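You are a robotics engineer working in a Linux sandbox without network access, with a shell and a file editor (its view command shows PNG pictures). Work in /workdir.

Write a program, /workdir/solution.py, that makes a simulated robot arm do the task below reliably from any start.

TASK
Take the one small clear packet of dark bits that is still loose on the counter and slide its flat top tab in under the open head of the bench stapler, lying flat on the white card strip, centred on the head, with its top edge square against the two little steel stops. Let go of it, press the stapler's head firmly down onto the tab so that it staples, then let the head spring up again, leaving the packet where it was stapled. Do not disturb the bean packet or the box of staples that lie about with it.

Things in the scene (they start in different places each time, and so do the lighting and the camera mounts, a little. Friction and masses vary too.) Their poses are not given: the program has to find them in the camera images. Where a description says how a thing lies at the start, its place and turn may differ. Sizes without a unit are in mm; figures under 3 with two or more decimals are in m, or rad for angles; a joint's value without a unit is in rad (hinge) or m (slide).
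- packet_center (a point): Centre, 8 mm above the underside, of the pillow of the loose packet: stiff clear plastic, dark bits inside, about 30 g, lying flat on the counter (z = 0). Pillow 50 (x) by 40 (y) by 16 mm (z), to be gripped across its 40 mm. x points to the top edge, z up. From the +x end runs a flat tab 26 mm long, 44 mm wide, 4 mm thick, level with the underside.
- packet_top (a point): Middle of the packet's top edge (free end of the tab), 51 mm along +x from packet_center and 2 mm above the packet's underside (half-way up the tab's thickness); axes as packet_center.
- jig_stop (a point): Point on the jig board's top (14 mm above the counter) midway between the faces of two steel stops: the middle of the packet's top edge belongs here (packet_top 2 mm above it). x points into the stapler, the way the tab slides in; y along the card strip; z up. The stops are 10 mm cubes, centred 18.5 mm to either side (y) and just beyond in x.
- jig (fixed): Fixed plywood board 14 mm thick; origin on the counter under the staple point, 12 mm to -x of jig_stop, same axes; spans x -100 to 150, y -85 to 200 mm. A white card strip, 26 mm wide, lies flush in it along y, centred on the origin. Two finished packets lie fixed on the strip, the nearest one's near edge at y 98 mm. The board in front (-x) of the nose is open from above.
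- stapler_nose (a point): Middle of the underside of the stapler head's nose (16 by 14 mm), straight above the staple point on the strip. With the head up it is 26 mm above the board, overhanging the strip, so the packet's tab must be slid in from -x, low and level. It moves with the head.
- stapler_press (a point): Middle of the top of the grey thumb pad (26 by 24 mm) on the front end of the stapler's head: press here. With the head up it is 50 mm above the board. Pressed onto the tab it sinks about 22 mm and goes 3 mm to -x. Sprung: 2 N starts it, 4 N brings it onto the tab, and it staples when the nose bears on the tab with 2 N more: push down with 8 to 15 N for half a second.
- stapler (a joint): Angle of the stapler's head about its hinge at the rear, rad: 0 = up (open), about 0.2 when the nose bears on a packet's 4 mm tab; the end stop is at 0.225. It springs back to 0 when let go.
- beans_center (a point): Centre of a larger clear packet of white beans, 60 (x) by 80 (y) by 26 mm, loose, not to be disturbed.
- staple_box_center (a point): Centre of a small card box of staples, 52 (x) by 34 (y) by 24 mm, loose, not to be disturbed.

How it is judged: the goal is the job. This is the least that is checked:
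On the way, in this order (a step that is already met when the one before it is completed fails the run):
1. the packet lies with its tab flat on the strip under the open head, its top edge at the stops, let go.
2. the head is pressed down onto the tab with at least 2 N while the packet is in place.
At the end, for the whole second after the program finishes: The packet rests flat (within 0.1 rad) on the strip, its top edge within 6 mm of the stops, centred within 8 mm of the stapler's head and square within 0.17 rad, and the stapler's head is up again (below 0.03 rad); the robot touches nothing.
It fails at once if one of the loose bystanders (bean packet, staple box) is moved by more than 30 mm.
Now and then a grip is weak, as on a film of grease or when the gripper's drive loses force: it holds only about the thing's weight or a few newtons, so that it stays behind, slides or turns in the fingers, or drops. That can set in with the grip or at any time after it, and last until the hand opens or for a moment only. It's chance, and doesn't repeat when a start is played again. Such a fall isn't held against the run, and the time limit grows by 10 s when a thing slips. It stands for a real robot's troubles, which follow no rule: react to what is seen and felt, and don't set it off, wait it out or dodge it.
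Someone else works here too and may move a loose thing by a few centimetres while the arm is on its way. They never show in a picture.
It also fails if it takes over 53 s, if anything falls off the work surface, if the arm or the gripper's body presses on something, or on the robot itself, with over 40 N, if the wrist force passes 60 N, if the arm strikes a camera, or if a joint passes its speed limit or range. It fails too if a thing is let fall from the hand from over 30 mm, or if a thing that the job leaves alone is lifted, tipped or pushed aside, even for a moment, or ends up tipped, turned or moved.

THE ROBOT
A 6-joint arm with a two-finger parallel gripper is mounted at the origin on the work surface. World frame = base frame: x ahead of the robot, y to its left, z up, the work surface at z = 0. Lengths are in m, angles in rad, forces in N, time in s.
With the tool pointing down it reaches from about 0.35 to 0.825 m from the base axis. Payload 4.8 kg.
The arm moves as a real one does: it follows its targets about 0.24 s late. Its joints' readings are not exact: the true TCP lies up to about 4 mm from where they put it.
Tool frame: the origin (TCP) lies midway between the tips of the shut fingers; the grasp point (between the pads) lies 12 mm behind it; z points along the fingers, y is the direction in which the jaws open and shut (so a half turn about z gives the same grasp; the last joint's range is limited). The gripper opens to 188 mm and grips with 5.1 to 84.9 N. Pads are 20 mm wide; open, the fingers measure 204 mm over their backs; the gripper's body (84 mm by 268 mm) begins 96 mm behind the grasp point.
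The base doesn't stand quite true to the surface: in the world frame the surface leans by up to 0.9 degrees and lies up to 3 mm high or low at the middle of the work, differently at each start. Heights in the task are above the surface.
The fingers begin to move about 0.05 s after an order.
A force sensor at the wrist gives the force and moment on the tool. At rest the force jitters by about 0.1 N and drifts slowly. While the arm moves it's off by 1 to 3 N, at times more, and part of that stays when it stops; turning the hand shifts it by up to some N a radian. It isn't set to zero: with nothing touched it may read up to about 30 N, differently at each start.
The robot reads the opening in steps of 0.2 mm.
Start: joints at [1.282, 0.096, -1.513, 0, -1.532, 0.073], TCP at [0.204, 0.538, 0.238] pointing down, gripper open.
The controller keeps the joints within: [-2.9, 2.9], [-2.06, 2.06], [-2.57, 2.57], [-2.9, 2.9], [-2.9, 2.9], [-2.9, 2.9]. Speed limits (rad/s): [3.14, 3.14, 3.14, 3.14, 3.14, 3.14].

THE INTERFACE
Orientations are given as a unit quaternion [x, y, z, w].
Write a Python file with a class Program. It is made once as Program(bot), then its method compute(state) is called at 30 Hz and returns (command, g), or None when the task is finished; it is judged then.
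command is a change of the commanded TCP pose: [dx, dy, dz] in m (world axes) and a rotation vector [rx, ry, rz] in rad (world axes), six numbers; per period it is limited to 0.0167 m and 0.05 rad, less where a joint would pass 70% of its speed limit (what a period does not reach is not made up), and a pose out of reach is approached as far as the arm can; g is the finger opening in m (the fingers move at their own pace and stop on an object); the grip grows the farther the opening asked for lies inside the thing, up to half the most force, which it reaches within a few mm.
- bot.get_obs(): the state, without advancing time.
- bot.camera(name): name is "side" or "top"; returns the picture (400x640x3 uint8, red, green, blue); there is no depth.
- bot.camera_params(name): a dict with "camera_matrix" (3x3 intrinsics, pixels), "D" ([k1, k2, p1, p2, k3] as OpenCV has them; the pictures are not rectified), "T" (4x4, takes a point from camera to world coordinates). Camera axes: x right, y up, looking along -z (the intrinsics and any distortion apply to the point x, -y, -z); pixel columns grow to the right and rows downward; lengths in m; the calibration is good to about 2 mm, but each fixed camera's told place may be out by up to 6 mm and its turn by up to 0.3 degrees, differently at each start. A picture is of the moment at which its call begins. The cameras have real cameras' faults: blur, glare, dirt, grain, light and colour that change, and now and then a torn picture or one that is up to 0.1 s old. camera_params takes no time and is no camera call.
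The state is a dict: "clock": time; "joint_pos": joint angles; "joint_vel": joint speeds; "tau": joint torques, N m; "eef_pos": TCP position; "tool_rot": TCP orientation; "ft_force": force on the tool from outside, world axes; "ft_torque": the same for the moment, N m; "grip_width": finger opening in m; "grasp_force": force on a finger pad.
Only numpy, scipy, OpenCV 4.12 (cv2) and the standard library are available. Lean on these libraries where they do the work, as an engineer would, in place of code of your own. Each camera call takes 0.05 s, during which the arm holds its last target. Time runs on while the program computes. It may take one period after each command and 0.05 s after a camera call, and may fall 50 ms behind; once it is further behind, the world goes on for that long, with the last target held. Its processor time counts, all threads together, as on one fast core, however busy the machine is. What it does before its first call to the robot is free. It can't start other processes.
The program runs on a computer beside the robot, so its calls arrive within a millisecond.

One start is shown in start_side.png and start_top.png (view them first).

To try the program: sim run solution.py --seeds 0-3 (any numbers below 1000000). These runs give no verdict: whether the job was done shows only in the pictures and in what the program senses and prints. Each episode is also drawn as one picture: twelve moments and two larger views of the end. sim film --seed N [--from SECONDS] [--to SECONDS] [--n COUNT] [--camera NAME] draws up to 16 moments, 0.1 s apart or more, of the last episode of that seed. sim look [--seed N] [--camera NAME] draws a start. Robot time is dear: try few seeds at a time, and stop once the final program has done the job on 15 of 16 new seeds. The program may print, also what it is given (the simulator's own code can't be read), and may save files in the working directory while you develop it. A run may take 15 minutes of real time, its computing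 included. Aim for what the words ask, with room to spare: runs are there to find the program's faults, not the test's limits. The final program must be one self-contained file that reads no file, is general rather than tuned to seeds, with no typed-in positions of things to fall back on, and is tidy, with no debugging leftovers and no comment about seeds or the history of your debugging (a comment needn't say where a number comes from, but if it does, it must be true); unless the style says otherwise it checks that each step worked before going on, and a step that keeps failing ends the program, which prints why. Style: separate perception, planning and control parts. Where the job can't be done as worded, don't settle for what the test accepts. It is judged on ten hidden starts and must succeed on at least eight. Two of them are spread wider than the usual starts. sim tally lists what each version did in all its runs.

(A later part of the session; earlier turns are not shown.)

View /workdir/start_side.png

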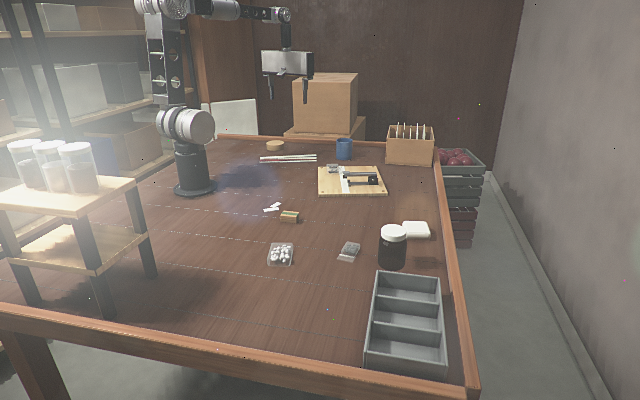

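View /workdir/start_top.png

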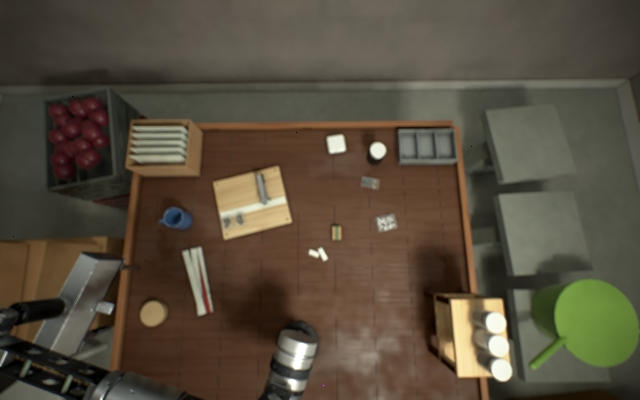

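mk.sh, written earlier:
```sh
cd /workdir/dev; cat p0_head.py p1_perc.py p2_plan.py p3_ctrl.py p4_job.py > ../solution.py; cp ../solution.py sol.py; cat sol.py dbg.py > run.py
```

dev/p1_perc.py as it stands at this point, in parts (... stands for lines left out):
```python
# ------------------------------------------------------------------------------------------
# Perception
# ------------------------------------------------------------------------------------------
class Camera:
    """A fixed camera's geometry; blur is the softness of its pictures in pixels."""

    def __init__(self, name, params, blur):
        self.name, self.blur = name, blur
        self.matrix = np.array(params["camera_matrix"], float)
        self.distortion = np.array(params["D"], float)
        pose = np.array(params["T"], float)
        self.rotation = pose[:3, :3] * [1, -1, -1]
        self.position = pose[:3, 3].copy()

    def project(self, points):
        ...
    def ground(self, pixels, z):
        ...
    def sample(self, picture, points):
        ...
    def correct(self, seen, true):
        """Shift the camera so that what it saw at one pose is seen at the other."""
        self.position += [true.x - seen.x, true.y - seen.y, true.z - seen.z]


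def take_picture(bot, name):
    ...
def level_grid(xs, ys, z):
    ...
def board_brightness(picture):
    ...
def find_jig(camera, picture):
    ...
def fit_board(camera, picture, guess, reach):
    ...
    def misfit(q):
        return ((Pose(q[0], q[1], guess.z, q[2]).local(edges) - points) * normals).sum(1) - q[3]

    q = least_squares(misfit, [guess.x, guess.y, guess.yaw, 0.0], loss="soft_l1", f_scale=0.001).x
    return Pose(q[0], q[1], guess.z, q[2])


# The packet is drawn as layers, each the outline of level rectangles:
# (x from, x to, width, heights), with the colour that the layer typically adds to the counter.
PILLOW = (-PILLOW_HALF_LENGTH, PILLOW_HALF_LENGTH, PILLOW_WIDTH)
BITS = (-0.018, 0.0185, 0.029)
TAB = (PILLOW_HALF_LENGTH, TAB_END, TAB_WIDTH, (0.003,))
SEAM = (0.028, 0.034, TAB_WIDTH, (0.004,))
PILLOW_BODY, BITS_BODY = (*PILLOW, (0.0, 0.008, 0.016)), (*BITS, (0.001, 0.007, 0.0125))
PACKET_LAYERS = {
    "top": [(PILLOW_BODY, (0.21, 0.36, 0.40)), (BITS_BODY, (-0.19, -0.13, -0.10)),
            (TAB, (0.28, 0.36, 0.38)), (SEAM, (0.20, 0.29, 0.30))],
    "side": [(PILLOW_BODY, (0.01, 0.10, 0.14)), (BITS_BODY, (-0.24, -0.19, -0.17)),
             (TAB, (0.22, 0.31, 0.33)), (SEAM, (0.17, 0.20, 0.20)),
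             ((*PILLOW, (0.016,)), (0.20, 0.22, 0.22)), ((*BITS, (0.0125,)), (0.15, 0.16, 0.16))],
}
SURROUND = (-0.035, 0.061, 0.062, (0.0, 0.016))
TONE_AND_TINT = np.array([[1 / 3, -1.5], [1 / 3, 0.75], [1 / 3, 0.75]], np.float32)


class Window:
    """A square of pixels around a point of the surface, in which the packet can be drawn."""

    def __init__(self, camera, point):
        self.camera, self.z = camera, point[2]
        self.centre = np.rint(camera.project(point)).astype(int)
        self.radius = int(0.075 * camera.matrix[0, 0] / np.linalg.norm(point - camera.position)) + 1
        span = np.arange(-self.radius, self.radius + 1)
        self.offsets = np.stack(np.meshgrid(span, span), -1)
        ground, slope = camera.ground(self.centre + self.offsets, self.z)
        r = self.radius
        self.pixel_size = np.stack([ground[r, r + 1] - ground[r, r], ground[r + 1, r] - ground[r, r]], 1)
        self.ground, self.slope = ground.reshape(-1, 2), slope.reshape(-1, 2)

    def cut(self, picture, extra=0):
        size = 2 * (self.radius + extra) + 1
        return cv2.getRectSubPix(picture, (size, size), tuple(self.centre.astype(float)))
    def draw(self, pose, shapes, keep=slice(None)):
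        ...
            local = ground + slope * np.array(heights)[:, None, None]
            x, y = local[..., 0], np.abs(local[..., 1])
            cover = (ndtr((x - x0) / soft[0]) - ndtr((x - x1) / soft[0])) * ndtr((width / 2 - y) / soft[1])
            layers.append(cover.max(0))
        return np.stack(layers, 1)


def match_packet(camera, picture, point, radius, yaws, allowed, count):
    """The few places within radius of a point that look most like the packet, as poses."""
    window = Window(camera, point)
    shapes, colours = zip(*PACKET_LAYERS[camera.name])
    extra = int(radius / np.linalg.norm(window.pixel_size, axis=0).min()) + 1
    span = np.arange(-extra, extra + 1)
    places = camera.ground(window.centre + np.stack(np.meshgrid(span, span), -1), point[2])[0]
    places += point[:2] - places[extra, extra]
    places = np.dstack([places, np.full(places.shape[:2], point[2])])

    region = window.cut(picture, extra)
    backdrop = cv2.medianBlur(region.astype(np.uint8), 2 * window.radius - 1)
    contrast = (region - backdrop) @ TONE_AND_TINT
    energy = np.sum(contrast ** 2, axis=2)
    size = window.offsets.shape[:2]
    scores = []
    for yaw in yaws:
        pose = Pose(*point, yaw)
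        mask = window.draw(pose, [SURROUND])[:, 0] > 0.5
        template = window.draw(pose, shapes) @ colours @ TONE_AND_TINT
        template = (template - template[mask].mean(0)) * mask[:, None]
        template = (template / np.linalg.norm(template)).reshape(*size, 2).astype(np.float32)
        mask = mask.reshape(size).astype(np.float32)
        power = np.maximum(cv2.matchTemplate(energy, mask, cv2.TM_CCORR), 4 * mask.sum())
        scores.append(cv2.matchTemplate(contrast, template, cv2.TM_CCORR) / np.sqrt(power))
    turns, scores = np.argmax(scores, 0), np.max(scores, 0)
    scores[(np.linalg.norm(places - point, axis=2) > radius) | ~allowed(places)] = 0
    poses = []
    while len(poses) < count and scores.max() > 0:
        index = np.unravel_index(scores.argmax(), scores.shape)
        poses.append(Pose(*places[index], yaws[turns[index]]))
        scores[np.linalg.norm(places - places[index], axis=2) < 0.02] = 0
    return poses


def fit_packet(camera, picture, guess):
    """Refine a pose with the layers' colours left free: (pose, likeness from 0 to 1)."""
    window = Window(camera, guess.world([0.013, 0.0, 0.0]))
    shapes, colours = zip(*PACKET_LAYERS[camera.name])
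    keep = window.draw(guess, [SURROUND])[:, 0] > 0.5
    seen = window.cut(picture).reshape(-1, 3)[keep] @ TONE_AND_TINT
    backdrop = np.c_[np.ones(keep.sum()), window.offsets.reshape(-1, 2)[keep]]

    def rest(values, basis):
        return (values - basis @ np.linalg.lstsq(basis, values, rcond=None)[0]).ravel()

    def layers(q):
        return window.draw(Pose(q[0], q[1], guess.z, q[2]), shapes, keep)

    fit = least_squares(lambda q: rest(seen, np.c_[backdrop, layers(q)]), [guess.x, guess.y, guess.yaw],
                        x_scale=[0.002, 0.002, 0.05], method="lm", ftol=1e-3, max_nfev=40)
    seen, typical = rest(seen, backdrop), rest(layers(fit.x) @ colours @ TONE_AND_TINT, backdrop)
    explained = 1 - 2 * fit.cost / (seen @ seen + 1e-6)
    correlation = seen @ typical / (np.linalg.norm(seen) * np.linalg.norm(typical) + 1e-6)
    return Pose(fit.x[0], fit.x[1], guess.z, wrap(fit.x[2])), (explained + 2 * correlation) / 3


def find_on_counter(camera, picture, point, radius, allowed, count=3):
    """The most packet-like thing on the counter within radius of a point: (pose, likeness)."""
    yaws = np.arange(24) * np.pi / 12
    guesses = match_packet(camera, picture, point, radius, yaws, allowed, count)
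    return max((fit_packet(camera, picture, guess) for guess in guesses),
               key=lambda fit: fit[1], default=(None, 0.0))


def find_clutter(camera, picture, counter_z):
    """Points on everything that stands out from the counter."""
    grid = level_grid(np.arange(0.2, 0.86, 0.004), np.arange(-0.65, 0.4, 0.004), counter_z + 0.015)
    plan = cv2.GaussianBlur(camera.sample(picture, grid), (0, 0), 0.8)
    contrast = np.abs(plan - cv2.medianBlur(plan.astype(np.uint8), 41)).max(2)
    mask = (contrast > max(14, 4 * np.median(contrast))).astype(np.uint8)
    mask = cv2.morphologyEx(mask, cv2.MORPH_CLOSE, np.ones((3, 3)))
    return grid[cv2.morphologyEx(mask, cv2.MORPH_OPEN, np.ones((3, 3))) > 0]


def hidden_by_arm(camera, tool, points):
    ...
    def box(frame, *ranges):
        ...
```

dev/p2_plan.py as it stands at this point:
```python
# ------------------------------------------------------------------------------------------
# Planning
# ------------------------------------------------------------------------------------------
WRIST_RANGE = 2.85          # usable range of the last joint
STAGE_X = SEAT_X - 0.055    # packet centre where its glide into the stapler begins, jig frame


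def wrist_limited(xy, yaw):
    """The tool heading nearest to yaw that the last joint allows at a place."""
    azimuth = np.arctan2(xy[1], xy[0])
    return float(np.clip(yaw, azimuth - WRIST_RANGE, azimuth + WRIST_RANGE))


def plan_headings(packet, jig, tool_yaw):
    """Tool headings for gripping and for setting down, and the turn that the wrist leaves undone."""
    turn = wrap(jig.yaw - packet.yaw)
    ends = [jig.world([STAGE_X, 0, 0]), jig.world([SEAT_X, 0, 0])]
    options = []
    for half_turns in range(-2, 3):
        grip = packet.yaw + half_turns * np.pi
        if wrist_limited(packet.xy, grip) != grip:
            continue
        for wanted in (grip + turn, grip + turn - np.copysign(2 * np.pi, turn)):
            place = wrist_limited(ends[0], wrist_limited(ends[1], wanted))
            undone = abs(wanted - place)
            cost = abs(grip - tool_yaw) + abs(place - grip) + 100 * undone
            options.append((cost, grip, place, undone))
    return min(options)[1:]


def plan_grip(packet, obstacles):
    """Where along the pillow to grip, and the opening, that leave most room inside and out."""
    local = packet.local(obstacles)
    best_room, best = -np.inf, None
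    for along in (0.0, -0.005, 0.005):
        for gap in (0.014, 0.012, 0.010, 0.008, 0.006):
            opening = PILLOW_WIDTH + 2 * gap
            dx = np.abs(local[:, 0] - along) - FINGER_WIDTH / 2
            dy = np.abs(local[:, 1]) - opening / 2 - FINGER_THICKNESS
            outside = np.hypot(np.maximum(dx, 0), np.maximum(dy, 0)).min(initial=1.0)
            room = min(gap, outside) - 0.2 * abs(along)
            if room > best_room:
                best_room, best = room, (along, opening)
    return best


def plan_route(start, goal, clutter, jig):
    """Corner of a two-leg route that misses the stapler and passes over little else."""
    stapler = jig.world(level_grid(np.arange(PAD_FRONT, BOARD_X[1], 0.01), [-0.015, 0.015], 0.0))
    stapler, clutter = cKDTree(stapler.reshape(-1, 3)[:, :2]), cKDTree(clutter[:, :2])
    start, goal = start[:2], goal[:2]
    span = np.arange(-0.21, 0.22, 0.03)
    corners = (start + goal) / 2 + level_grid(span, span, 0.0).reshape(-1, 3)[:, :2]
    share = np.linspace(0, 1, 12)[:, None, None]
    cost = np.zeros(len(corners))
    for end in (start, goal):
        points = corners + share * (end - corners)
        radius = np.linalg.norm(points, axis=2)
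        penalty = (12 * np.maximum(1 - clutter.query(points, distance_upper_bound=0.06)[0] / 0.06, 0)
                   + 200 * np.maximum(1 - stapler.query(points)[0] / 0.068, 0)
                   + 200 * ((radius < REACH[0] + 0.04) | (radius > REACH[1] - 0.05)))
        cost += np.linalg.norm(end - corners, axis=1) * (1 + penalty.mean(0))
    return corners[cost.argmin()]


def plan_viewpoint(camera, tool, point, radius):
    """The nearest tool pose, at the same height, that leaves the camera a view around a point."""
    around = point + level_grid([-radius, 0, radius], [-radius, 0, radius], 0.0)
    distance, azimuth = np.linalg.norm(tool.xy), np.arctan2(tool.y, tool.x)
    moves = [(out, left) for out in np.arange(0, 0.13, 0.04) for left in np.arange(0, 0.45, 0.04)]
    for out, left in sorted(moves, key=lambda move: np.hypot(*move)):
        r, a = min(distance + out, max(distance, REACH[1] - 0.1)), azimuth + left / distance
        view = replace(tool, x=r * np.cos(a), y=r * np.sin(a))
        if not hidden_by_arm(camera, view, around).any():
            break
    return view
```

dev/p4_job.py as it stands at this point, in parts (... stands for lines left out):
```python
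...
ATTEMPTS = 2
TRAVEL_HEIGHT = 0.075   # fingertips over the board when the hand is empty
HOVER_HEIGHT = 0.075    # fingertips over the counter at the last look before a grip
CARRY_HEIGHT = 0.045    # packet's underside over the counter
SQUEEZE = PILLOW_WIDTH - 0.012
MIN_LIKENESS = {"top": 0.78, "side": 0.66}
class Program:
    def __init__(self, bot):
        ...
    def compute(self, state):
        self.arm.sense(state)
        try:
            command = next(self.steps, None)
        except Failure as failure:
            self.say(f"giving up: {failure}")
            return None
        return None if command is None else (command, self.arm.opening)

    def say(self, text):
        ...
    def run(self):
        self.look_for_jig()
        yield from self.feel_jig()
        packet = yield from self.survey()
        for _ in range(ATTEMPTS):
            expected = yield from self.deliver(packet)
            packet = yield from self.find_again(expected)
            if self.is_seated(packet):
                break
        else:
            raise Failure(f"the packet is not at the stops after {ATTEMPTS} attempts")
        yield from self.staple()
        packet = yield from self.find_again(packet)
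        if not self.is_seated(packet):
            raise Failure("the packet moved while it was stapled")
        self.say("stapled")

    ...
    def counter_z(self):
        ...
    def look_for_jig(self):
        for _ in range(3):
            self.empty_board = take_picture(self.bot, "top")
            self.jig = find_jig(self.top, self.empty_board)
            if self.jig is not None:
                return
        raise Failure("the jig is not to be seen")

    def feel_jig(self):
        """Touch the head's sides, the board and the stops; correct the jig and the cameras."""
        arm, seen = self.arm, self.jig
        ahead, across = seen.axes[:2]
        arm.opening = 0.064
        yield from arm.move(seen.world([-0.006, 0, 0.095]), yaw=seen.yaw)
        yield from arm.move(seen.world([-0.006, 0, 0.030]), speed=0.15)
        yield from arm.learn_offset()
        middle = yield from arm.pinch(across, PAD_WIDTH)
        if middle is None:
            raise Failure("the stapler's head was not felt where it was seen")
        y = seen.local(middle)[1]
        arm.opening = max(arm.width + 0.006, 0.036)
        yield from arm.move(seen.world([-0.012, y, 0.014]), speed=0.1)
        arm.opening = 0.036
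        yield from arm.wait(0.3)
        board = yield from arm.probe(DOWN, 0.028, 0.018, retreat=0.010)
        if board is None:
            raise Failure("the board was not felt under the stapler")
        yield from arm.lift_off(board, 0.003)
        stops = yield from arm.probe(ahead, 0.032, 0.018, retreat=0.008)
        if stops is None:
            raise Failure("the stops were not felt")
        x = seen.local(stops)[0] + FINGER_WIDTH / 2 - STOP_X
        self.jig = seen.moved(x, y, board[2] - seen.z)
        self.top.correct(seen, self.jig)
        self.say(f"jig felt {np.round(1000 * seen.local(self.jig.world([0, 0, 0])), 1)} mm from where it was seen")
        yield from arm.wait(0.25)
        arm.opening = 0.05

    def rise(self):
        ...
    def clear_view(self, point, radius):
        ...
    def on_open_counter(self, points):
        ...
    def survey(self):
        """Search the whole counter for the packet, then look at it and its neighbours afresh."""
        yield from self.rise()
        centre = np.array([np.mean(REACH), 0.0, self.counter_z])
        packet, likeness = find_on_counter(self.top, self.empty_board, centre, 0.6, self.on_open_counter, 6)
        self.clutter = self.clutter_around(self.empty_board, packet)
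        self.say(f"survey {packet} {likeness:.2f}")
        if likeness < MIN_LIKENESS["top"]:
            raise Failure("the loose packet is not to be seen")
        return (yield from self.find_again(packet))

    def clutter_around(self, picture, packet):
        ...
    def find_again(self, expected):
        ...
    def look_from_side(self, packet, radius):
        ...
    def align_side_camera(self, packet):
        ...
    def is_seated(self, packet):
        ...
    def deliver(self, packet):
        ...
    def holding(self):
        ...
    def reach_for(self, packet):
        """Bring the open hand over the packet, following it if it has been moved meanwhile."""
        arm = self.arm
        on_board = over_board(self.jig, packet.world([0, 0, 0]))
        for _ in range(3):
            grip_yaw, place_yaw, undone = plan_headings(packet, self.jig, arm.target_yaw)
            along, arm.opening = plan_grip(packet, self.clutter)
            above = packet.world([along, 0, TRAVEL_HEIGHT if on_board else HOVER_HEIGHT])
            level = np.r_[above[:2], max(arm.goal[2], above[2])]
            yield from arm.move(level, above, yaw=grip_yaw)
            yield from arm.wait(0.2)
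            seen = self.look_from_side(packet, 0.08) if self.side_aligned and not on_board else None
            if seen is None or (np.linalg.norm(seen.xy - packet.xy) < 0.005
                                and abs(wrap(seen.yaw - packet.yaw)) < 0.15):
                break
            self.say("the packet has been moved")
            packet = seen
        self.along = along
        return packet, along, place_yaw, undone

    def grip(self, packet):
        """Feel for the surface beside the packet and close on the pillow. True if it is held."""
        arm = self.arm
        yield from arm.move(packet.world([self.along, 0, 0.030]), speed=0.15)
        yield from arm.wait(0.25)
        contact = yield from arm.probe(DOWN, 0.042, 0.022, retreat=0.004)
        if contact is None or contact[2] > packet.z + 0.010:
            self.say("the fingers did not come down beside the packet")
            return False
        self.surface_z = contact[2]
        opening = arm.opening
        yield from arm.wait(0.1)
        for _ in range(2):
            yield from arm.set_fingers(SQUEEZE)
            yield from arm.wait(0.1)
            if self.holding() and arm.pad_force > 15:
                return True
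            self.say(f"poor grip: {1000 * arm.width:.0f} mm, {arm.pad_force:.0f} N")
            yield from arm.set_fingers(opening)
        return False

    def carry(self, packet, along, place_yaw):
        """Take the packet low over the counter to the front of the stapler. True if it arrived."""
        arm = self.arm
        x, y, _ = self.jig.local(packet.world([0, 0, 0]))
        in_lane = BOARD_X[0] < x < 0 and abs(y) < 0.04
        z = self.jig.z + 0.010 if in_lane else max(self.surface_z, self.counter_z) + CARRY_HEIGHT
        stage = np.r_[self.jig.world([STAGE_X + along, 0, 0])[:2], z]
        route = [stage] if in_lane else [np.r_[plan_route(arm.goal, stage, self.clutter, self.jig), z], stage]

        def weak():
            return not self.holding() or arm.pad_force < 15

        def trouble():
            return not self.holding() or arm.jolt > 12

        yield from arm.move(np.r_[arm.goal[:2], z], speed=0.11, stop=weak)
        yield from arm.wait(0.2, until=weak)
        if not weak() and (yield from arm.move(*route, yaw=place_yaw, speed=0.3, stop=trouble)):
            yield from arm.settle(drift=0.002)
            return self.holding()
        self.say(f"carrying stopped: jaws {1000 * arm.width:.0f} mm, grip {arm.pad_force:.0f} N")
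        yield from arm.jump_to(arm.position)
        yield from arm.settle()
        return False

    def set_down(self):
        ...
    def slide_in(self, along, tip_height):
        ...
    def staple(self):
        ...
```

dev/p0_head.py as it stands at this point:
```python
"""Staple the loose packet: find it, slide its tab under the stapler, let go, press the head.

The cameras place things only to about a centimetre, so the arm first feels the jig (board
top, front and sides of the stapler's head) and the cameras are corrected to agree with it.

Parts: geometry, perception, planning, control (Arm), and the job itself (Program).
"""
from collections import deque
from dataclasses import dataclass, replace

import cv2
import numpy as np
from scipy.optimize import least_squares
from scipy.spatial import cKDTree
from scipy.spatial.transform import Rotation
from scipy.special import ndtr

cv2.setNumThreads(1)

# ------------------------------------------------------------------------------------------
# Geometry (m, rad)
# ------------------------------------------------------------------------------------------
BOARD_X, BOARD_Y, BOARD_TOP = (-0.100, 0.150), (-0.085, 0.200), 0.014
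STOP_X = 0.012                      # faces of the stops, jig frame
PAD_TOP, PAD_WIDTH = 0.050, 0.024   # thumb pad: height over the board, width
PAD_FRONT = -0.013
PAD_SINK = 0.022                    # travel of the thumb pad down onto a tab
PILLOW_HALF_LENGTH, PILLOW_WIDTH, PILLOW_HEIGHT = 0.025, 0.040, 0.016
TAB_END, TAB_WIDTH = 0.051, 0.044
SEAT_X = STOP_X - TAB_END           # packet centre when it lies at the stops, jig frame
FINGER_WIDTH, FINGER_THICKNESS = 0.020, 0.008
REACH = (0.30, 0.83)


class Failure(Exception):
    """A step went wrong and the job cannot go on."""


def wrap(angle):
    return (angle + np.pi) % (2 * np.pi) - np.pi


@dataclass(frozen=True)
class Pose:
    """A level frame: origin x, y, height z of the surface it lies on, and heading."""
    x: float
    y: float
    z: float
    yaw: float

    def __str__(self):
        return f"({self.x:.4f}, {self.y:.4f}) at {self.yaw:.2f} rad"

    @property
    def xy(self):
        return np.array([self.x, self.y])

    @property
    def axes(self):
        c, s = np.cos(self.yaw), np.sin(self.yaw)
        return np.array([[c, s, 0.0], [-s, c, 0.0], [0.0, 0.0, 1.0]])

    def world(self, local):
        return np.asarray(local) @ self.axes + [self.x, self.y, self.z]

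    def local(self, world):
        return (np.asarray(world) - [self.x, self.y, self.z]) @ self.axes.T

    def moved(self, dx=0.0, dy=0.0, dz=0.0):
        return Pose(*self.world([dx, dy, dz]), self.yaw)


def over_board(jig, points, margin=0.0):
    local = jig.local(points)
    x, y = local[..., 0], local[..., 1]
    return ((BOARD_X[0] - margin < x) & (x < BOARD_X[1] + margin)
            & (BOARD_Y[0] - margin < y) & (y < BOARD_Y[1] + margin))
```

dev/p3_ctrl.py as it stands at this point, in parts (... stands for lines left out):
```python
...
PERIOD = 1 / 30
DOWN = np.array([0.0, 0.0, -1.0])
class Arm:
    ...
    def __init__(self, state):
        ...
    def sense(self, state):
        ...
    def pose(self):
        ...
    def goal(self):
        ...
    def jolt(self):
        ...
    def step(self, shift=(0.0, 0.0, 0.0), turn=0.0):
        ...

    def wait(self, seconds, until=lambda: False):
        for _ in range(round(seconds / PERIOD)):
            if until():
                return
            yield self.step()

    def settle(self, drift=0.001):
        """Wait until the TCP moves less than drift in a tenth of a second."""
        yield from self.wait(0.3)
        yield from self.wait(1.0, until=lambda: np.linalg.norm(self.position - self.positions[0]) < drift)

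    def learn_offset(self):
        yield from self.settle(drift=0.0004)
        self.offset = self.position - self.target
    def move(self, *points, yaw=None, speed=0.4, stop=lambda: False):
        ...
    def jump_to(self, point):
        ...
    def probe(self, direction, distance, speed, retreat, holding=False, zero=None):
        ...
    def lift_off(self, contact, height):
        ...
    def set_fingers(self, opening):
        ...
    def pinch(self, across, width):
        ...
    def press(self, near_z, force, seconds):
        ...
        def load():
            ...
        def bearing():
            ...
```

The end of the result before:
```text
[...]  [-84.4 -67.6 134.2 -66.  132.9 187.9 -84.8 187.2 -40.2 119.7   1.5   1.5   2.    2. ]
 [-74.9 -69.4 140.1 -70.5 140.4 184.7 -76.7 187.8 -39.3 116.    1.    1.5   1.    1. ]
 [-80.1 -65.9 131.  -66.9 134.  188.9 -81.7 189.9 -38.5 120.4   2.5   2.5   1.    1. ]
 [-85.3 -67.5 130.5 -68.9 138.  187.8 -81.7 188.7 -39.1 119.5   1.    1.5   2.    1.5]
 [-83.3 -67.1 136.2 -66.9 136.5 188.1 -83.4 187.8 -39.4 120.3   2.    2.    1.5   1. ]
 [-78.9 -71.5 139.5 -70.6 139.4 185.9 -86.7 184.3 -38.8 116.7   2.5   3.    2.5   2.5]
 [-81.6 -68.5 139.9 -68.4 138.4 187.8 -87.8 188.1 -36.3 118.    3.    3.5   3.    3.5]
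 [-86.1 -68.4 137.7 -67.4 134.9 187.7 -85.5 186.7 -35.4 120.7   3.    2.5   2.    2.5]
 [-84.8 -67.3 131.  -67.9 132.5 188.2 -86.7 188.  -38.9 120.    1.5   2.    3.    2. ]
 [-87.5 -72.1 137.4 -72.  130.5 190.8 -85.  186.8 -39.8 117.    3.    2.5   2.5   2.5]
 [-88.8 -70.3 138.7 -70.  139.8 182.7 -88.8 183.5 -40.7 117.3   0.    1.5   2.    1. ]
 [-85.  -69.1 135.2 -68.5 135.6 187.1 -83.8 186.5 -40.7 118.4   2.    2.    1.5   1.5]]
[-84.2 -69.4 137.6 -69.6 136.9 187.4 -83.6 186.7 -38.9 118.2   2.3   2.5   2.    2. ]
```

```bash
cd /workdir/dev; python3 - <<'E'
s=open('p1_perc.py').read()
i=s.index("# The packet is drawn");j=s.index("class Window")
s=s[:i]+'''# The packet is drawn as layers, each the outline of level rectangles:
# (x from, x to, width, heights), in the packet's frame.
PILLOW = (-PILLOW_HALF_LENGTH, PILLOW_HALF_LENGTH, PILLOW_WIDTH)
BITS = (-0.018, 0.0185, 0.029)
PILLOW_BODY, PILLOW_LID = (*PILLOW, (0.0, 0.008, PILLOW_HEIGHT)), (*PILLOW, (PILLOW_HEIGHT,))
BITS_BODY, BITS_LID = (*BITS, (0.001, 0.007, 0.0125)), (*BITS, (0.0125,))
TAB = (PILLOW_HALF_LENGTH, TAB_END, TAB_WIDTH, (0.003,))
SEAM = (0.028, 0.034, TAB_WIDTH, (0.004,))
TONE_AND_TINT = np.array([[1 / 3, -1.5], [1 / 3, 0.75], [1 / 3, 0.75]], np.float32)


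class Look:
    """The packet's layers, the colour each typically adds to the ground, and the area compared."""

    def __init__(self, front, *layers):
        self.shapes = [shape for shape, _ in layers]
        self.colours = np.array([colour for _, colour in layers]) @ TONE_AND_TINT
        self.area = (-0.035, front + 0.010, 0.062, (0.0, PILLOW_HEIGHT))


FROM_ABOVE = Look(TAB_END, (PILLOW_BODY, (0.21, 0.36, 0.40)), (BITS_BODY, (-0.19, -0.13, -0.10)),
                  (TAB, (0.28, 0.36, 0.38)), (SEAM, (0.20, 0.29, 0.30)))
FROM_THE_SIDE = Look(TAB_END, (PILLOW_BODY, (0.01, 0.10, 0.14)), (BITS_BODY, (-0.24, -0.19, -0.17)),
                     (TAB, (0.22, 0.31, 0.33)), (SEAM, (0.17, 0.20, 0.20)),
                     (PILLOW_LID, (0.20, 0.22, 0.22)), (BITS_LID, (0.15, 0.16, 0.16)))
ON_THE_BOARD = Look(PILLOW_HALF_LENGTH, (PILLOW_BODY, (-0.05, -0.02, 0.08)), (BITS_BODY, (-0.60, -0.55, -0.40)))


'''+s[j:]
s=s.replace("def match_packet(camera, picture, point,","def match_packet(camera, picture, look, point,")
s=s.replace("    shapes, colours = zip(*PACKET_LAYERS[camera.name])\n","")
s=s.replace("[SURROUND]","[look.area]").replace("window.draw(pose, shapes) @ colours @ TONE_AND_TINT","window.draw(pose, look.shapes) @ look.colours")
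s=s.replace("def fit_packet(camera, picture, guess)","def fit_packet(camera, picture, look, guess)").replace("q[2]), shapes, keep)","q[2]), look.shapes, keep)").replace("layers(fit.x) @ colours @ TONE_AND_TINT","layers(fit.x) @ look.colours")
s=s.replace("region.astype(np.uint8)","np.clip(region, 0, 255).astype(np.uint8)")
i=s.index("def find_on_counter");j=s.index("def find_clutter")
s=s[:i]+'''def find_packets(camera, picture, look, point, radius, allowed, count, yaws=EVERY_WAY):
    """Packet-like things within radius of a point: a list of (pose, likeness), the best first."""
    guesses = match_packet(camera, picture, look, point, radius, yaws, allowed, count)
    return sorted((fit_packet(camera, picture, look, guess) for guess in guesses), key=lambda fit: -fit[1])


def change_since(camera, picture, earlier, point):
    """The difference of two pictures about mid grey, their brightness matched around a point."""
    window = Window(camera, point)
    gain = np.median((window.cut(picture) + 1) / (window.cut(earlier) + 1), axis=(0, 1))
    return picture - gain * earlier + 160


'''+s[j:]
s=s.replace("TONE_AND_TINT = np","EVERY_WAY = np.arange(24) * np.pi / 12\nTONE_AND_TINT = np")
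s=s.replace('''name, params, blur):
        self.name, self.blur = name, blur''','''params, blur):
        self.blur = blur''')
open('p1_perc.py','w').write(s)
s=open('p2_plan.py').read()
s=s.replace("STAGE_X = SEAT_X - 0.055    # packet centre where its glide into the stapler begins, jig frame",
"STAGE_X = SEAT_X - 0.043    # packet centre where its glide into the stapler begins, jig frame\nREST_X = SEAT_X - 0.033     # packet centre where it can be laid down for a fresh grip")
open('p2_plan.py','w').write(s)
E
cat > p4_job.py <<'E'
# ------------------------------------------------------------------------------------------
# The job
# ------------------------------------------------------------------------------------------
ATTEMPTS = 5
TIME_LIMIT = 53.0
TRAVEL_HEIGHT = 0.075   # empty fingertips over the surface, between places and for looking
CARRY_HEIGHT = 0.045    # carried packet over the counter
SLIDE_HEIGHT = 0.002    # packet over the board as it slides in
SQUEEZE = PILLOW_WIDTH - 0.012
FIRM_GRIP = 15.0        # N on a pad
PRESS_FORCE = 11.5


class Program:
    def __init__(self, bot):
        self.bot = bot
        self.top = Camera(bot.camera_params("top"), blur=0.94)
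        self.side = Camera(bot.camera_params("side"), blur=0.5)
        self.side_aligned = False
        self.arm = Arm(bot.get_obs())
        self.jig = None
        self.first_picture = None
        self.clutter = np.zeros((0, 3))
        self.steps = self.run()

    def compute(self, state):
        self.arm.sense(state)
        try:
            command = next(self.steps, None)
        except Failure as failure:
            self.say(f"giving up: {failure}")
            return None
        return None if command is None else (command, self.arm.opening)

    def say(self, text):
        print(f"[{self.arm.clock:4.1f} s] {text}")

    def run(self):
        self.look_for_jig()
        yield from self.feel_jig()
        packet = yield from self.survey()
        for _ in range(ATTEMPTS):
            expected, at_stops = yield from self.deliver(packet)
            seen = yield from self.find_again(expected)
            if at_stops and self.confirms_seat(seen):
                break
            packet = seen or expected
        else:
            raise Failure(f"the packet is not at the stops after {ATTEMPTS} attempts")
        yield from self.staple()
        if self.arm.clock < TIME_LIMIT - 3 and not self.confirms_seat((yield from self.find_again(expected))):
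            raise Failure("the packet moved while it was stapled")
        self.say("stapled")

    # ---- finding the jig ----

    @property
    def counter_z(self):
        return self.jig.z - BOARD_TOP

    def look_for_jig(self):
        for _ in range(3):
            self.first_picture = take_picture(self.bot, "top")
            self.jig = find_jig(self.top, self.first_picture)
            if self.jig is not None:
                return
        raise Failure("the jig is not to be seen")

    def feel_jig(self):
        """Touch the head's sides, the board and the stops; correct the jig and the top camera."""
        arm, seen = self.arm, self.jig
        ahead, across = seen.axes[:2]
        arm.opening = 0.064
        yield from arm.move(seen.world([-0.006, 0, 0.095]), yaw=seen.yaw)
        yield from arm.move(seen.world([-0.006, 0, 0.030]), speed=0.15)
        yield from arm.learn_offset()
        middle = yield from arm.pinch(across, PAD_WIDTH)
        if middle is None:
            raise Failure("the stapler's head was not felt where it was seen")
        y = seen.local(middle)[1]

        # At this opening the fingers pass the head and meet one stop each.
        straddle = 0.036
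        arm.opening = max(arm.width + 0.006, straddle)
        yield from arm.move(seen.world([-0.012, y, 0.014]), speed=0.1)
        yield from arm.wait(0.3)
        arm.opening = straddle
        yield from arm.wait(0.15)
        board = yield from arm.probe(DOWN, 0.028, 0.018, retreat=0.010)
        if board is None:
            raise Failure("the board was not felt under the stapler")
        yield from arm.lift_off(board, 0.003)
        stops = yield from arm.probe(ahead, 0.032, 0.018, retreat=0.008)
        if stops is None:
            raise Failure("the stops were not felt")
        yield from arm.wait(0.25)
        arm.opening = 0.05

        correction = np.array([seen.local(stops)[0] + FINGER_WIDTH / 2 - STOP_X, y, board[2] - seen.z])
        if np.abs(correction).max() > 0.018:
            raise Failure("what was felt does not fit the jig as it was seen")
        self.jig = seen.moved(*correction)
        self.top.correct(seen, self.jig)
        self.say(f"jig felt {np.round(1000 * correction, 1)} mm from where it was seen")

    # ---- finding the packet ----

    def rise(self):
        arm = self.arm
        yield from arm.move(np.r_[arm.goal[:2], max(arm.goal[2], self.jig.z + TRAVEL_HEIGHT)], speed=0.2)

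    def look_from_above(self, point, radius):
        """Lift the empty hand out of the top camera's view of a place, and take a picture."""
        arm = self.arm
        yield from self.rise()
        view = plan_viewpoint(self.top, Pose(*arm.goal, arm.target_yaw), point, radius)
        yield from arm.move(view.origin)
        yield from arm.wait(0.35)
        return take_picture(self.bot, "top")

    def on_open_counter(self, points):
        radius = np.linalg.norm(points[..., :2], axis=-1)
        return ((REACH[0] < radius) & (radius < REACH[1]) & (points[..., 0] > 0.15)
                & ~over_board(self.jig, points, 0.01))

    def survey(self):
        """Search the first picture for the packet, then see whether it still lies there."""
        yield from self.rise()
        packet = self.search_counter(self.first_picture)
        if packet is None:
            beside_jig = self.jig.world([0.0, -0.2, -BOARD_TOP])
            packet = self.search_counter((yield from self.look_from_above(beside_jig, 0.1)))
        if packet is None:
            raise Failure("the loose packet is not to be seen")
        self.note_clutter(self.first_picture, packet, lambda points: np.zeros(len(points), bool))
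        return (yield from self.find_again(packet)) or packet

    def search_counter(self, picture, near=None, radius=0.6):
        """The packet on the counter, as seen from above with the side camera's second opinion.

        The side camera, which alone sees under the hand, is made to agree with the result.
        """
        point = np.r_[(np.mean(REACH), 0.0) if near is None else near.xy, self.counter_z]
        found = find_packets(self.top, picture, FROM_ABOVE, point, radius, self.on_open_counter,
                             count=8 if near is None else 3)
        side_picture = take_picture(self.bot, "side")
        best_score, best = 0.0, None
        for packet, likeness in found[:3]:
            if likeness < max(0.65, found[0][1] - 0.12):
                break
            seconds = find_packets(self.side, side_picture, FROM_THE_SIDE, packet.origin, 0.035,
                                   self.on_open_counter, 1, packet.yaw + np.array([-0.15, 0, 0.15]))
            second, support = seconds[0] if seconds else (None, 0.0)
            if support < 0.62 or abs(wrap(second.yaw - packet.yaw)) > 0.2:
                second, support = None, 0.62
            self.say(f"cand {packet} {likeness:.2f} {second} {support:.2f}")
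            if likeness + support > best_score:
                best_score, best = likeness + support, (packet, second)
        if best_score < 1.42:
            return None
        packet, second = best
        self.side_aligned = second is not None
        if self.side_aligned:
            self.side.correct(second, packet)
        return packet

    def search_board(self, picture, near, radius):
        """The packet on the pale board, where only its dark bits show: its heading must be known roughly."""
        point = np.r_[near.xy, self.jig.z]
        change = change_since(self.top, picture, self.first_picture, point)

        def allowed(points):
            return over_board(self.jig, points, 0.01) & ~hidden_by_arm(self.top, self.arm.pose, points)

        found = find_packets(self.top, change, ON_THE_BOARD, point, radius, allowed, 2,
                             near.yaw + np.linspace(-0.5, 0.5, 5))
        for p, l in found: self.say(f"board {np.round(1000*self.jig.local(p.origin)-[1000*SEAT_X,0,0],1)} {wrap(p.yaw-self.jig.yaw):.2f} {l:.2f}")
        if not found or found[0][1] < 0.7:
            return None
        packet = found[0][0]
        return packet if abs(wrap(packet.yaw - near.yaw)) < 0.8 else replace(packet, yaw=near.yaw)

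    def find_again(self, expected):
        """Look from above for the packet near where it should be. None if it is not seen."""
        well_on_board = over_board(self.jig, expected.origin, -0.02)
        picture = yield from self.look_from_above(expected.origin, 0.04 if well_on_board else 0.07)
        packet = None
        if over_board(self.jig, expected.origin, 0.06):
            packet = self.search_board(picture, expected, 0.05 if well_on_board else 0.08)
        if packet is None:
            packet = self.search_counter(picture, expected, 0.10)
            if packet is None and not well_on_board:
                packet = self.search_counter(picture)
            if packet is not None:
                self.note_clutter(picture, packet, lambda points: hidden_by_arm(self.top, self.arm.pose, points))
        if packet is None:
            self.say("the packet cannot be made out; going by where it was last known to be")
        return packet

    def note_clutter(self, picture, packet, hidden):
        """Renew the map of other things on the counter, except where they are hidden."""
        points = find_clutter(self.top, picture, self.counter_z)
        local = packet.local(points)
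        on_packet = (np.abs(local[:, 0] - 0.013) < 0.048) & (np.abs(local[:, 1]) < 0.032)
        fresh = points[~(on_packet | over_board(self.jig, points, 0.012) | hidden(points))]
        self.clutter = np.r_[self.clutter[hidden(self.clutter)], fresh]

    def confirms_seat(self, seen):
        """Touch places the packet finely; a picture can only show that it has got away."""
        return seen is None or np.linalg.norm(seen.xy - self.jig.moved(SEAT_X).xy) < 0.010

    # ---- handling the packet ----

    def holding(self):
        return abs(self.arm.width - PILLOW_WIDTH) < 0.003

    def holding_firmly(self):
        return self.holding() and self.arm.pad_force > FIRM_GRIP

    def deliver(self, packet):
        """One try at taking the packet to the stops: (where it should lie now, stops felt)."""
        arm, jig = self.arm, self.jig
        packet, grip = yield from self.reach_for(packet)
        surface_z = yield from self.take_hold(packet, grip)
        if surface_z is None:
            return packet, False
        twist, tip_height = packet.yaw - arm.yaw, arm.position[2] - surface_z

        at_stops = False
        arrived = yield from self.carry(packet, grip, surface_z)
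        hand = arm.pose
        if arrived and grip.completes_turn:
            at_stops = yield from self.slide_in(grip, tip_height)
            hand = arm.pose
        elif self.holding():
            yield from self.set_down()
            hand = arm.pose
        yield from arm.set_fingers(0.06)

        lying = replace(hand, yaw=wrap(hand.yaw + twist)).moved(-grip.along)
        x, y, _ = jig.local(lying.origin)
        if at_stops or (x > SEAT_X and abs(y) < 0.01):
            return jig.moved(SEAT_X), at_stops
        return replace(lying, z=jig.z if over_board(jig, lying.origin) else self.counter_z), False

    def reach_for(self, packet):
        """Bring the open hand over the packet, following it if it has been moved meanwhile."""
        arm = self.arm
        for _ in range(3):
            grip = plan_grip(packet, self.jig, self.clutter, arm.target_yaw)
            arm.opening = grip.opening
            above = packet.world([grip.along, 0, TRAVEL_HEIGHT])
            yield from arm.move(np.r_[above[:2], max(arm.goal[2], above[2])], above, yaw=grip.yaw)
            yield from arm.wait(0.2)
            moved = self.has_moved_to(packet)
            if moved is None:
                return packet, grip
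            self.say("the packet has been moved")
            packet = moved
        raise Failure("the packet keeps moving")

    def has_moved_to(self, packet):
        """The packet's new pose if the side camera sees it elsewhere, or else None."""
        if not self.side_aligned or over_board(self.jig, packet.origin, 0.01):
            return None
        found = find_packets(self.side, take_picture(self.bot, "side"), FROM_THE_SIDE, packet.origin,
                             0.08, self.on_open_counter, 2)
        for p, l in found: self.say(f"side {p} {l:.2f}")
        for seen, likeness in found:
            near = np.linalg.norm(seen.xy - packet.xy) < 0.005 and abs(wrap(seen.yaw - packet.yaw)) < 0.17
            if near and likeness > found[0][1] - 0.05:
                return None
        return found[0][0] if found and found[0][1] > 0.66 else None

    def take_hold(self, packet, grip):
        """Feel for the surface beside the pillow and close on it: the surface's height, or None."""
        arm = self.arm
        on_board = over_board(self.jig, packet.origin)
        yield from arm.move(packet.world([grip.along, 0, 0.022 if on_board else 0.032]), speed=0.15)
        yield from arm.wait(0.25)
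        contact = yield from arm.probe(DOWN, 0.045, 0.022, retreat=0.004)
        if contact is None or contact[2] > packet.z + (0.005 if on_board else 0.011):
            self.say("the fingers did not come down beside the packet")
            return None
        yield from arm.wait(0.1)
        for _ in range(2):
            yield from arm.set_fingers(SQUEEZE)
            yield from arm.wait(0.4, until=self.holding_firmly)
            if self.holding_firmly():
                return contact[2]
            self.say(f"poor grip: jaws {1000 * arm.width:.0f} mm, {arm.pad_force:.0f} N")
            missed = not self.holding()
            yield from arm.set_fingers(grip.opening)
            if missed:
                break
        return None

    def carry(self, packet, grip, surface_z):
        """Take the packet low over the counter to the front of the stapler. True if it arrived."""
        arm, jig = self.arm, self.jig
        x, y, _ = jig.local(packet.origin)
        in_lane = BOARD_X[0] < x < 0 and abs(y) < 0.04
        z = jig.z + 0.012 if in_lane else max(min(surface_z, self.counter_z + 0.007), self.counter_z) + CARRY_HEIGHT
        end_x = STAGE_X if grip.completes_turn and not in_lane else REST_X
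        route = [np.r_[jig.moved(end_x + grip.along).xy, z]]
        if not in_lane:
            route.insert(0, np.r_[plan_route(arm.goal, route[0], self.clutter, jig), z])

        def weak():
            return not self.holding_firmly()

        def trouble():
            return not self.holding() or arm.jolt > 12

        yield from arm.move(np.r_[arm.goal[:2], z], speed=0.11, stop=weak)
        yield from arm.wait(0.2, until=weak)
        if not weak() and (yield from arm.move(*route, yaw=grip.place_yaw, speed=0.3, stop=trouble)):
            yield from arm.wait(0.3, until=trouble)
            if not trouble():
                yield from arm.settle(drift=0.002, least=0.0)
                return self.holding()
        self.say(f"carrying stopped: jaws {1000 * arm.width:.0f} mm, {arm.pad_force:.0f} N")
        if self.holding():
            yield from arm.jump_to(arm.position)
            yield from arm.settle()
        return False

    def set_down(self):
        arm = self.arm
        yield from arm.probe(DOWN, arm.goal[2] - self.counter_z + 0.012, 0.022, retreat=0.003, holding=True)

    def slide_in(self, grip, tip_height):
        """Glide down to just over the board and slide the tab in. True if the stops are felt."""
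        arm, jig = self.arm, self.jig
        zero, seat_x = arm.force, SEAT_X + grip.along

        def trouble():
            return not self.holding() or np.linalg.norm(arm.force - zero) > 6

        glide = [jig.world([seat_x - short, 0, tip_height + SLIDE_HEIGHT]) for short in (0.023, 0.008)]
        if not (yield from arm.move(*glide, speed=0.035, stop=trouble)):
            self.say("the packet slipped or touched something short of the stops")
            yield from arm.jump_to(arm.position - 0.003 * DOWN)
            return False
        contact = yield from arm.probe(jig.axes[0], 0.019, 0.012, retreat=0.002, holding=True, zero=zero)
        yield from arm.wait(0.15)
        if contact is None or not self.holding():
            self.say("the stops were not felt through the packet")
            return False
        x, y, _ = jig.local(contact)
        self.say(f"stops felt {1000 * (x - seat_x):.1f} mm from where expected, {1000 * y:.1f} mm off centre")
        return abs(x - seat_x) < 0.010 and abs(y) < 0.004

    # ---- stapling ----

    def staple(self):
        """Press the thumb pad with the shut fingers, and feel the head follow them up again."""
        arm, jig = self.arm, self.jig
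        over_pad = jig.world([-0.001, 0, PAD_TOP + 0.006])
        bearing_z = jig.z + PAD_TOP - PAD_SINK + 0.002
        arm.opening = 0.0
        yield from arm.move(np.r_[over_pad[:2], jig.z + TRAVEL_HEIGHT], over_pad, speed=0.25)
        for _ in range(2):
            yield from arm.settle()
            held = yield from arm.press(bearing_z, PRESS_FORCE, seconds=0.7)
            depth = arm.position[2] - bearing_z
            followed_to = yield from arm.ease_up(over_pad[2] + 0.006)
            self.say(f"pressed {held} to {1000 * depth:.1f} mm of the tab, head up to {1000*(followed_to-jig.z):.1f}")
            if held and abs(depth) < 0.004 and followed_to > jig.z + PAD_TOP - 0.005:
                return
        raise Failure("the head did not bear firmly on the tab and spring up again")
E
python3 - <<'E'
s=open('p0_head.py').read()
s=s.replace('''    @property
    def axes''','''    @property
    def origin(self):
        return np.array([self.x, self.y, self.z])

    @property
    def axes''').replace("@ self.axes + [self.x, self.y, self.z]","@ self.axes + self.origin").replace("(world) - [self.x, self.y, self.z])","(world) - self.origin)")
open('p0_head.py','w').write(s)
s=open('p1_perc.py').read()
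s=s.replace("[true.x - seen.x, true.y - seen.y, true.z - seen.z]","true.origin - seen.origin")
open('p1_perc.py','w').write(s)
s=open('p2_plan.py').read()
s=s.replace("def plan_grip(packet, obstacles):","def plan_jaws(packet, obstacles):")
s=s.replace('''def wrist_limited''','''@dataclass(frozen=True)
class Grip:
    along: float            # place of the fingers along the pillow, from its centre
    opening: float
    yaw: float              # tool heading at the grip
    place_yaw: float        # tool heading at the stapler
    completes_turn: bool    # False if the wrist cannot square the packet without a fresh grip


def wrist_limited''')
s=s.replace('''def plan_route''','''def plan_grip(packet, jig, clutter, tool_yaw):
    obstacles = clutter
    if not over_board(jig, packet.origin):
        board = level_grid(np.linspace(*BOARD_X, 50), np.linspace(*BOARD_Y, 50), 0.0)
        obstacles = np.r_[clutter, jig.world(board).reshape(-1, 3)]
    yaw, place_yaw, undone = plan_headings(packet, jig, tool_yaw)
    return Grip(*plan_jaws(packet, obstacles), yaw, place_yaw, undone < 0.03)


def plan_route''')
open('p2_plan.py','w').write(s)
s=open('p3_ctrl.py').read()
s=s.replace('''drift=0.001):
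        """Wait until the TCP moves less than drift in a tenth of a second."""
        yield from self.wait(0.3)''','''drift=0.001, least=0.3):
        """Wait until the TCP moves less than drift in a tenth of a second."""
        yield from self.wait(least)''')
s=s.rstrip()+'''

    def ease_up(self, z):
        """Rise slowly to z. Returns the greatest height at which something still bore on the tips."""
        touched = self.position[2]

        def risen():
            nonlocal touched
            if self.pad_force > 0.2:
                touched = self.position[2]
            return self.position[2] > z - 0.005

        yield from self.move(np.r_[self.goal[:2], z], speed=0.05, stop=risen)
        yield from self.wait(1.0, until=risen)
        return touched


'''
open('p3_ctrl.py','w').write(s)
E
sh mk.sh; cd ..; sim run dev/run.py --seeds 2-7
```

```text
seed 2: ran (32.92 s, 0.25 s of it while the program computed)
  peaks (forces smoothed over 0.04 s; joint_speed as a share of its limit): {'wrist_N': 15.96, 'joint_speed': 0.24}; upsets: ['packet was moved 19 mm at 8.9 s']
  printed:
    /workdir/data/r22194360685.pkl
    [ 6.7 s] jig felt [-6.1 -4.1  4.8] mm from where it was seen
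    [ 7.3 s] cand (0.6170, -0.1358) at -0.80 rad 0.93 (0.6201, -0.1408) at -0.76 rad 0.69
    [ 7.3 s] cand (0.6162, -0.1358) at -0.76 rad 0.92 (0.6201, -0.1408) at -0.76 rad 0.69
    [ 8.1 s] cand (0.6171, -0.1358) at -0.80 rad 0.92 (0.6170, -0.1357) at -0.76 rad 0.70
    [ 8.1 s] cand (0.6166, -0.1356) at -0.77 rad 0.91 (0.6170, -0.1357) at -0.76 rad 0.70
    [ 9.5 s] side (0.6347, -0.1458) at 2.31 rad 0.57
    [ 9.5 s] side (0.6084, -0.1492) at 0.84 rad 0.34
    [16.9 s] the packet slipped or touched something short of the stops
    [18.6 s] board [-1.3 -2.9  0. ] -0.05 0.93
    [18.6 s] board [-1.  -2.6  0. ] -0.05 0.93
    [25.0 s] stops felt -0.3 mm from where expected, -1.3 mm off centre
    [26.7 s] board [-1.2 -3.8  0. ] 0.01 0.94
    [26.7 s] board [-2.1 -3.9  0. ] -0.01 0.92
    [30.7 s] pressed True to 0.6 mm of the tab, head up to 49.8
    [31.5 s] board [-1.2 -3.8  0. ] -0.00 0.94
    [31.5 s] board [-1.9 -3.9  0. ] -0.03 0.93
    [31.5 s] stapled
seed 3: ran (37.41 s, 0.33 s of it while the program computed)
  peaks (forces smoothed over 0.04 s; joint_speed as a share of its limit): {'wrist_N': 15.46, 'joint_speed': 0.47}; upsets: ['packet was moved 25 mm at 9.7 s']
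  printed:
    /workdir/data/r22194330595.pkl
    [ 7.3 s] jig felt [0.2 3.7 0.5] mm from where it was seen
    [ 7.9 s] cand (0.3795, -0.3145) at 2.24 rad 0.95 (0.3879, -0.3293) at 2.24 rad 0.87
    [ 8.7 s] cand (0.3802, -0.3146) at 2.25 rad 0.96 (0.3795, -0.3145) at 2.24 rad 0.87
    [10.5 s] side (0.3677, -0.2932) at 2.24 rad 0.89
    [10.5 s] side (0.3672, -0.2937) at 2.22 rad 0.89
    [10.5 s] the packet has been moved
    [11.1 s] side (0.3677, -0.2934) at 2.24 rad 0.89
    [11.1 s] side (0.3670, -0.2938) at 2.21 rad 0.88
    [21.9 s] board [-35.4  -4.4   0. ] -0.04 0.79
    [21.9 s] board [-39.7  -5.7   0. ] -0.01 0.79
    [29.6 s] stops felt -3.4 mm from where expected, -0.8 mm off centre
    [31.2 s] board [-3.4 -3.5  0. ] -0.03 0.79
    [31.2 s] board [-2.5 -4.2  0. ] 0.01 0.69
    [35.2 s] pressed True to 0.9 mm of the tab, head up to 50.4
    [36.0 s] board [-5.6 -3.2  0. ] -0.09 0.86
    [36.0 s] board [-4.9 -3.4  0. ] -0.08 0.84
    [36.0 s] stapled
seed 4: ran (38.91 s, 0.26 s of it while the program computed)
  peaks (forces smoothed over 0.04 s; joint_speed as a share of its limit): {'wrist_N': 17.94, 'joint_speed': 0.48}
  printed:
    /workdir/data/r22194455198.pkl
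    [ 7.1 s] jig felt [3.8 5.  4.7] mm from where it was seen
    [ 7.7 s] cand (0.4796, -0.0748) at 0.35 rad 0.97 (0.4750, -0.0852) at 0.36 rad 0.84
    [ 7.7 s] cand (0.4794, -0.0749) at 0.36 rad 0.97 (0.4750, -0.0852) at 0.36 rad 0.84
    [ 8.5 s] cand (0.4791, -0.0751) at 0.36 rad 0.98 (0.4793, -0.0744) at 0.35 rad 0.85
    [ 8.5 s] cand (0.4791, -0.0750) at 0.35 rad 0.97 (0.4793, -0.0744) at 0.35 rad 0.85
    [ 9.9 s] side (0.4787, -0.0747) at 0.35 rad 0.85
    [ 9.9 s] side (0.5186, -0.0846) at 2.09 rad 0.54
    [16.5 s] the packet slipped or touched something short of the stops
    [18.3 s] board [-22.4   2.2   0. ] -0.03 0.93
    [18.3 s] board [-20.5   2.    0. ] -0.04 0.89
    [21.8 s] carrying stopped: jaws 40 mm, 6 N
    [24.4 s] board [-21.1   4.1   0. ] -0.07 0.94
    [24.4 s] board [-19.1   3.6   0. ] -0.06 0.89
    [30.6 s] stops felt 1.2 mm from where expected, 0.0 mm off centre
    [32.4 s] board [-0.7  1.8  0. ] 0.04 0.94
    [32.4 s] board [0.4 1.8 0. ] 0.09 0.88
    [36.7 s] pressed True to 0.6 mm of the tab, head up to 49.5
    [37.5 s] board [-1.8  2.1  0. ] -0.02 0.93
    [37.5 s] board [-1.   1.6  0. ] -0.00 0.92
    [37.5 s] stapled
seed 5: ran (27.21 s, 0.26 s of it while the program computed)
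  peaks (forces smoothed over 0.04 s; joint_speed as a share of its limit): {'wrist_N': 11.89, 'joint_speed': 0.25}
  printed:
    /workdir/data/r22194363338.pkl
    [ 7.7 s] jig felt [ 2.1 -0.   4.5] mm from where it was seen
    [ 8.2 s] cand (0.4680, -0.2040) at -1.03 rad 0.98 (0.4673, -0.2128) at -1.01 rad 0.80
    [ 9.0 s] cand (0.4679, -0.2041) at -1.03 rad 0.98 (0.4682, -0.2040) at -1.02 rad 0.77
    [10.5 s] side (0.4680, -0.2042) at -1.02 rad 0.77
    [10.5 s] side (0.4962, -0.2595) at 0.70 rad 0.45
    [19.3 s] stops felt 1.9 mm from where expected, -2.9 mm off centre
    [20.9 s] board [ 0.2 -4.7  0. ] -0.06 0.94
    [20.9 s] board [ 0.1 -4.8  0. ] -0.06 0.91
    [25.0 s] pressed True to 0.7 mm of the tab, head up to 48.5
    [25.8 s] board [ 0.2 -4.7  0. ] -0.06 0.94
    [25.8 s] board [ 0.1 -4.8  0. ] -0.06 0.91
    [25.8 s] stapled
seed 6: ran (27.65 s, 0.37 s of it while the program computed)
  peaks (forces smoothed over 0.04 s; joint_speed as a share of its limit): {'wrist_N': 12.25, 'joint_speed': 0.61}
  printed:
    /workdir/data/r22248215003.pkl
    [ 7.4 s] jig felt [4.7 2.1 5.1] mm from where it was seen
    [ 8.0 s] cand (0.5875, -0.2800) at 2.17 rad 0.93 (0.5855, -0.2833) at 2.15 rad 0.84
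    [ 8.0 s] cand (0.5880, -0.2801) at 2.19 rad 0.93 (0.5856, -0.2832) at 2.15 rad 0.84
    [ 8.9 s] cand (0.5878, -0.2799) at 2.18 rad 0.93 (0.5877, -0.2802) at 2.14 rad 0.83
    [ 8.9 s] cand (0.5874, -0.2801) at 2.17 rad 0.92 (0.5876, -0.2802) at 2.15 rad 0.83
    [11.2 s] side (0.5878, -0.2799) at 2.15 rad 0.83
    [11.2 s] side (0.5755, -0.2728) at 0.60 rad 0.63
    [19.7 s] stops felt -1.7 mm from where expected, -0.2 mm off centre
    [21.4 s] board [ 0.4 -0.7  0. ] -0.10 0.83
    [21.4 s] board [ 1.5 -1.2  0. ] -0.15 0.77
    [25.5 s] pressed True to 0.6 mm of the tab, head up to 49.7
    [26.2 s] board [ 0.3 -0.7  0. ] -0.09 0.85
    [26.2 s] board [ 0.4 -1.   0. ] -0.07 0.79
    [26.2 s] stapled
seed 7: ran (28.88 s, 0.33 s of it while the program computed)
  peaks (forces smoothed over 0.04 s; joint_speed as a share of its limit): {'wrist_N': 13.37, 'joint_speed': 0.57}
  printed:
    /workdir/data/r22264779152.pkl
    [ 6.9 s] jig felt [1.6 0.8 7.9] mm from where it was seen
    [ 7.5 s] cand (0.4061, -0.4401) at -1.77 rad 0.97 (0.4084, -0.4544) at -1.79 rad 0.85
    [ 8.2 s] cand (0.4059, -0.4401) at -1.77 rad 0.97 (0.4062, -0.4401) at -1.79 rad 0.84
    [10.7 s] side (0.4058, -0.4402) at -1.78 rad 0.85
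    [10.7 s] side (0.4289, -0.4307) at 2.93 rad 0.53
    [20.7 s] stops felt -0.5 mm from where expected, -1.7 mm off centre
    [22.4 s] board [-2.6 -2.8  0. ] 0.07 0.83
    [22.4 s] board [-1.7 -2.2  0. ] 0.08 0.77
    [26.7 s] pressed True to 0.6 mm of the tab, head up to 48.2
    [27.4 s] board [-3.8 -2.9  0. ] 0.14 0.82
    [27.4 s] board [-5.2 -3.9  0. ] 0.21 0.82
    [27.4 s] stapled
seed 2 drawn, picture: /workdir/pics/film_35_2.png
seed 3 drawn, picture: /workdir/pics/film_35_3.png
seed 4 drawn, picture: /workdir/pics/film_35_4.png
seed 5 drawn, picture: /workdir/pics/film_35_5.png
seed 6 drawn, picture: /workdir/pics/film_35_6.png
seed 7 drawn, picture: /workdir/pics/film_35_7.png
6 run
```

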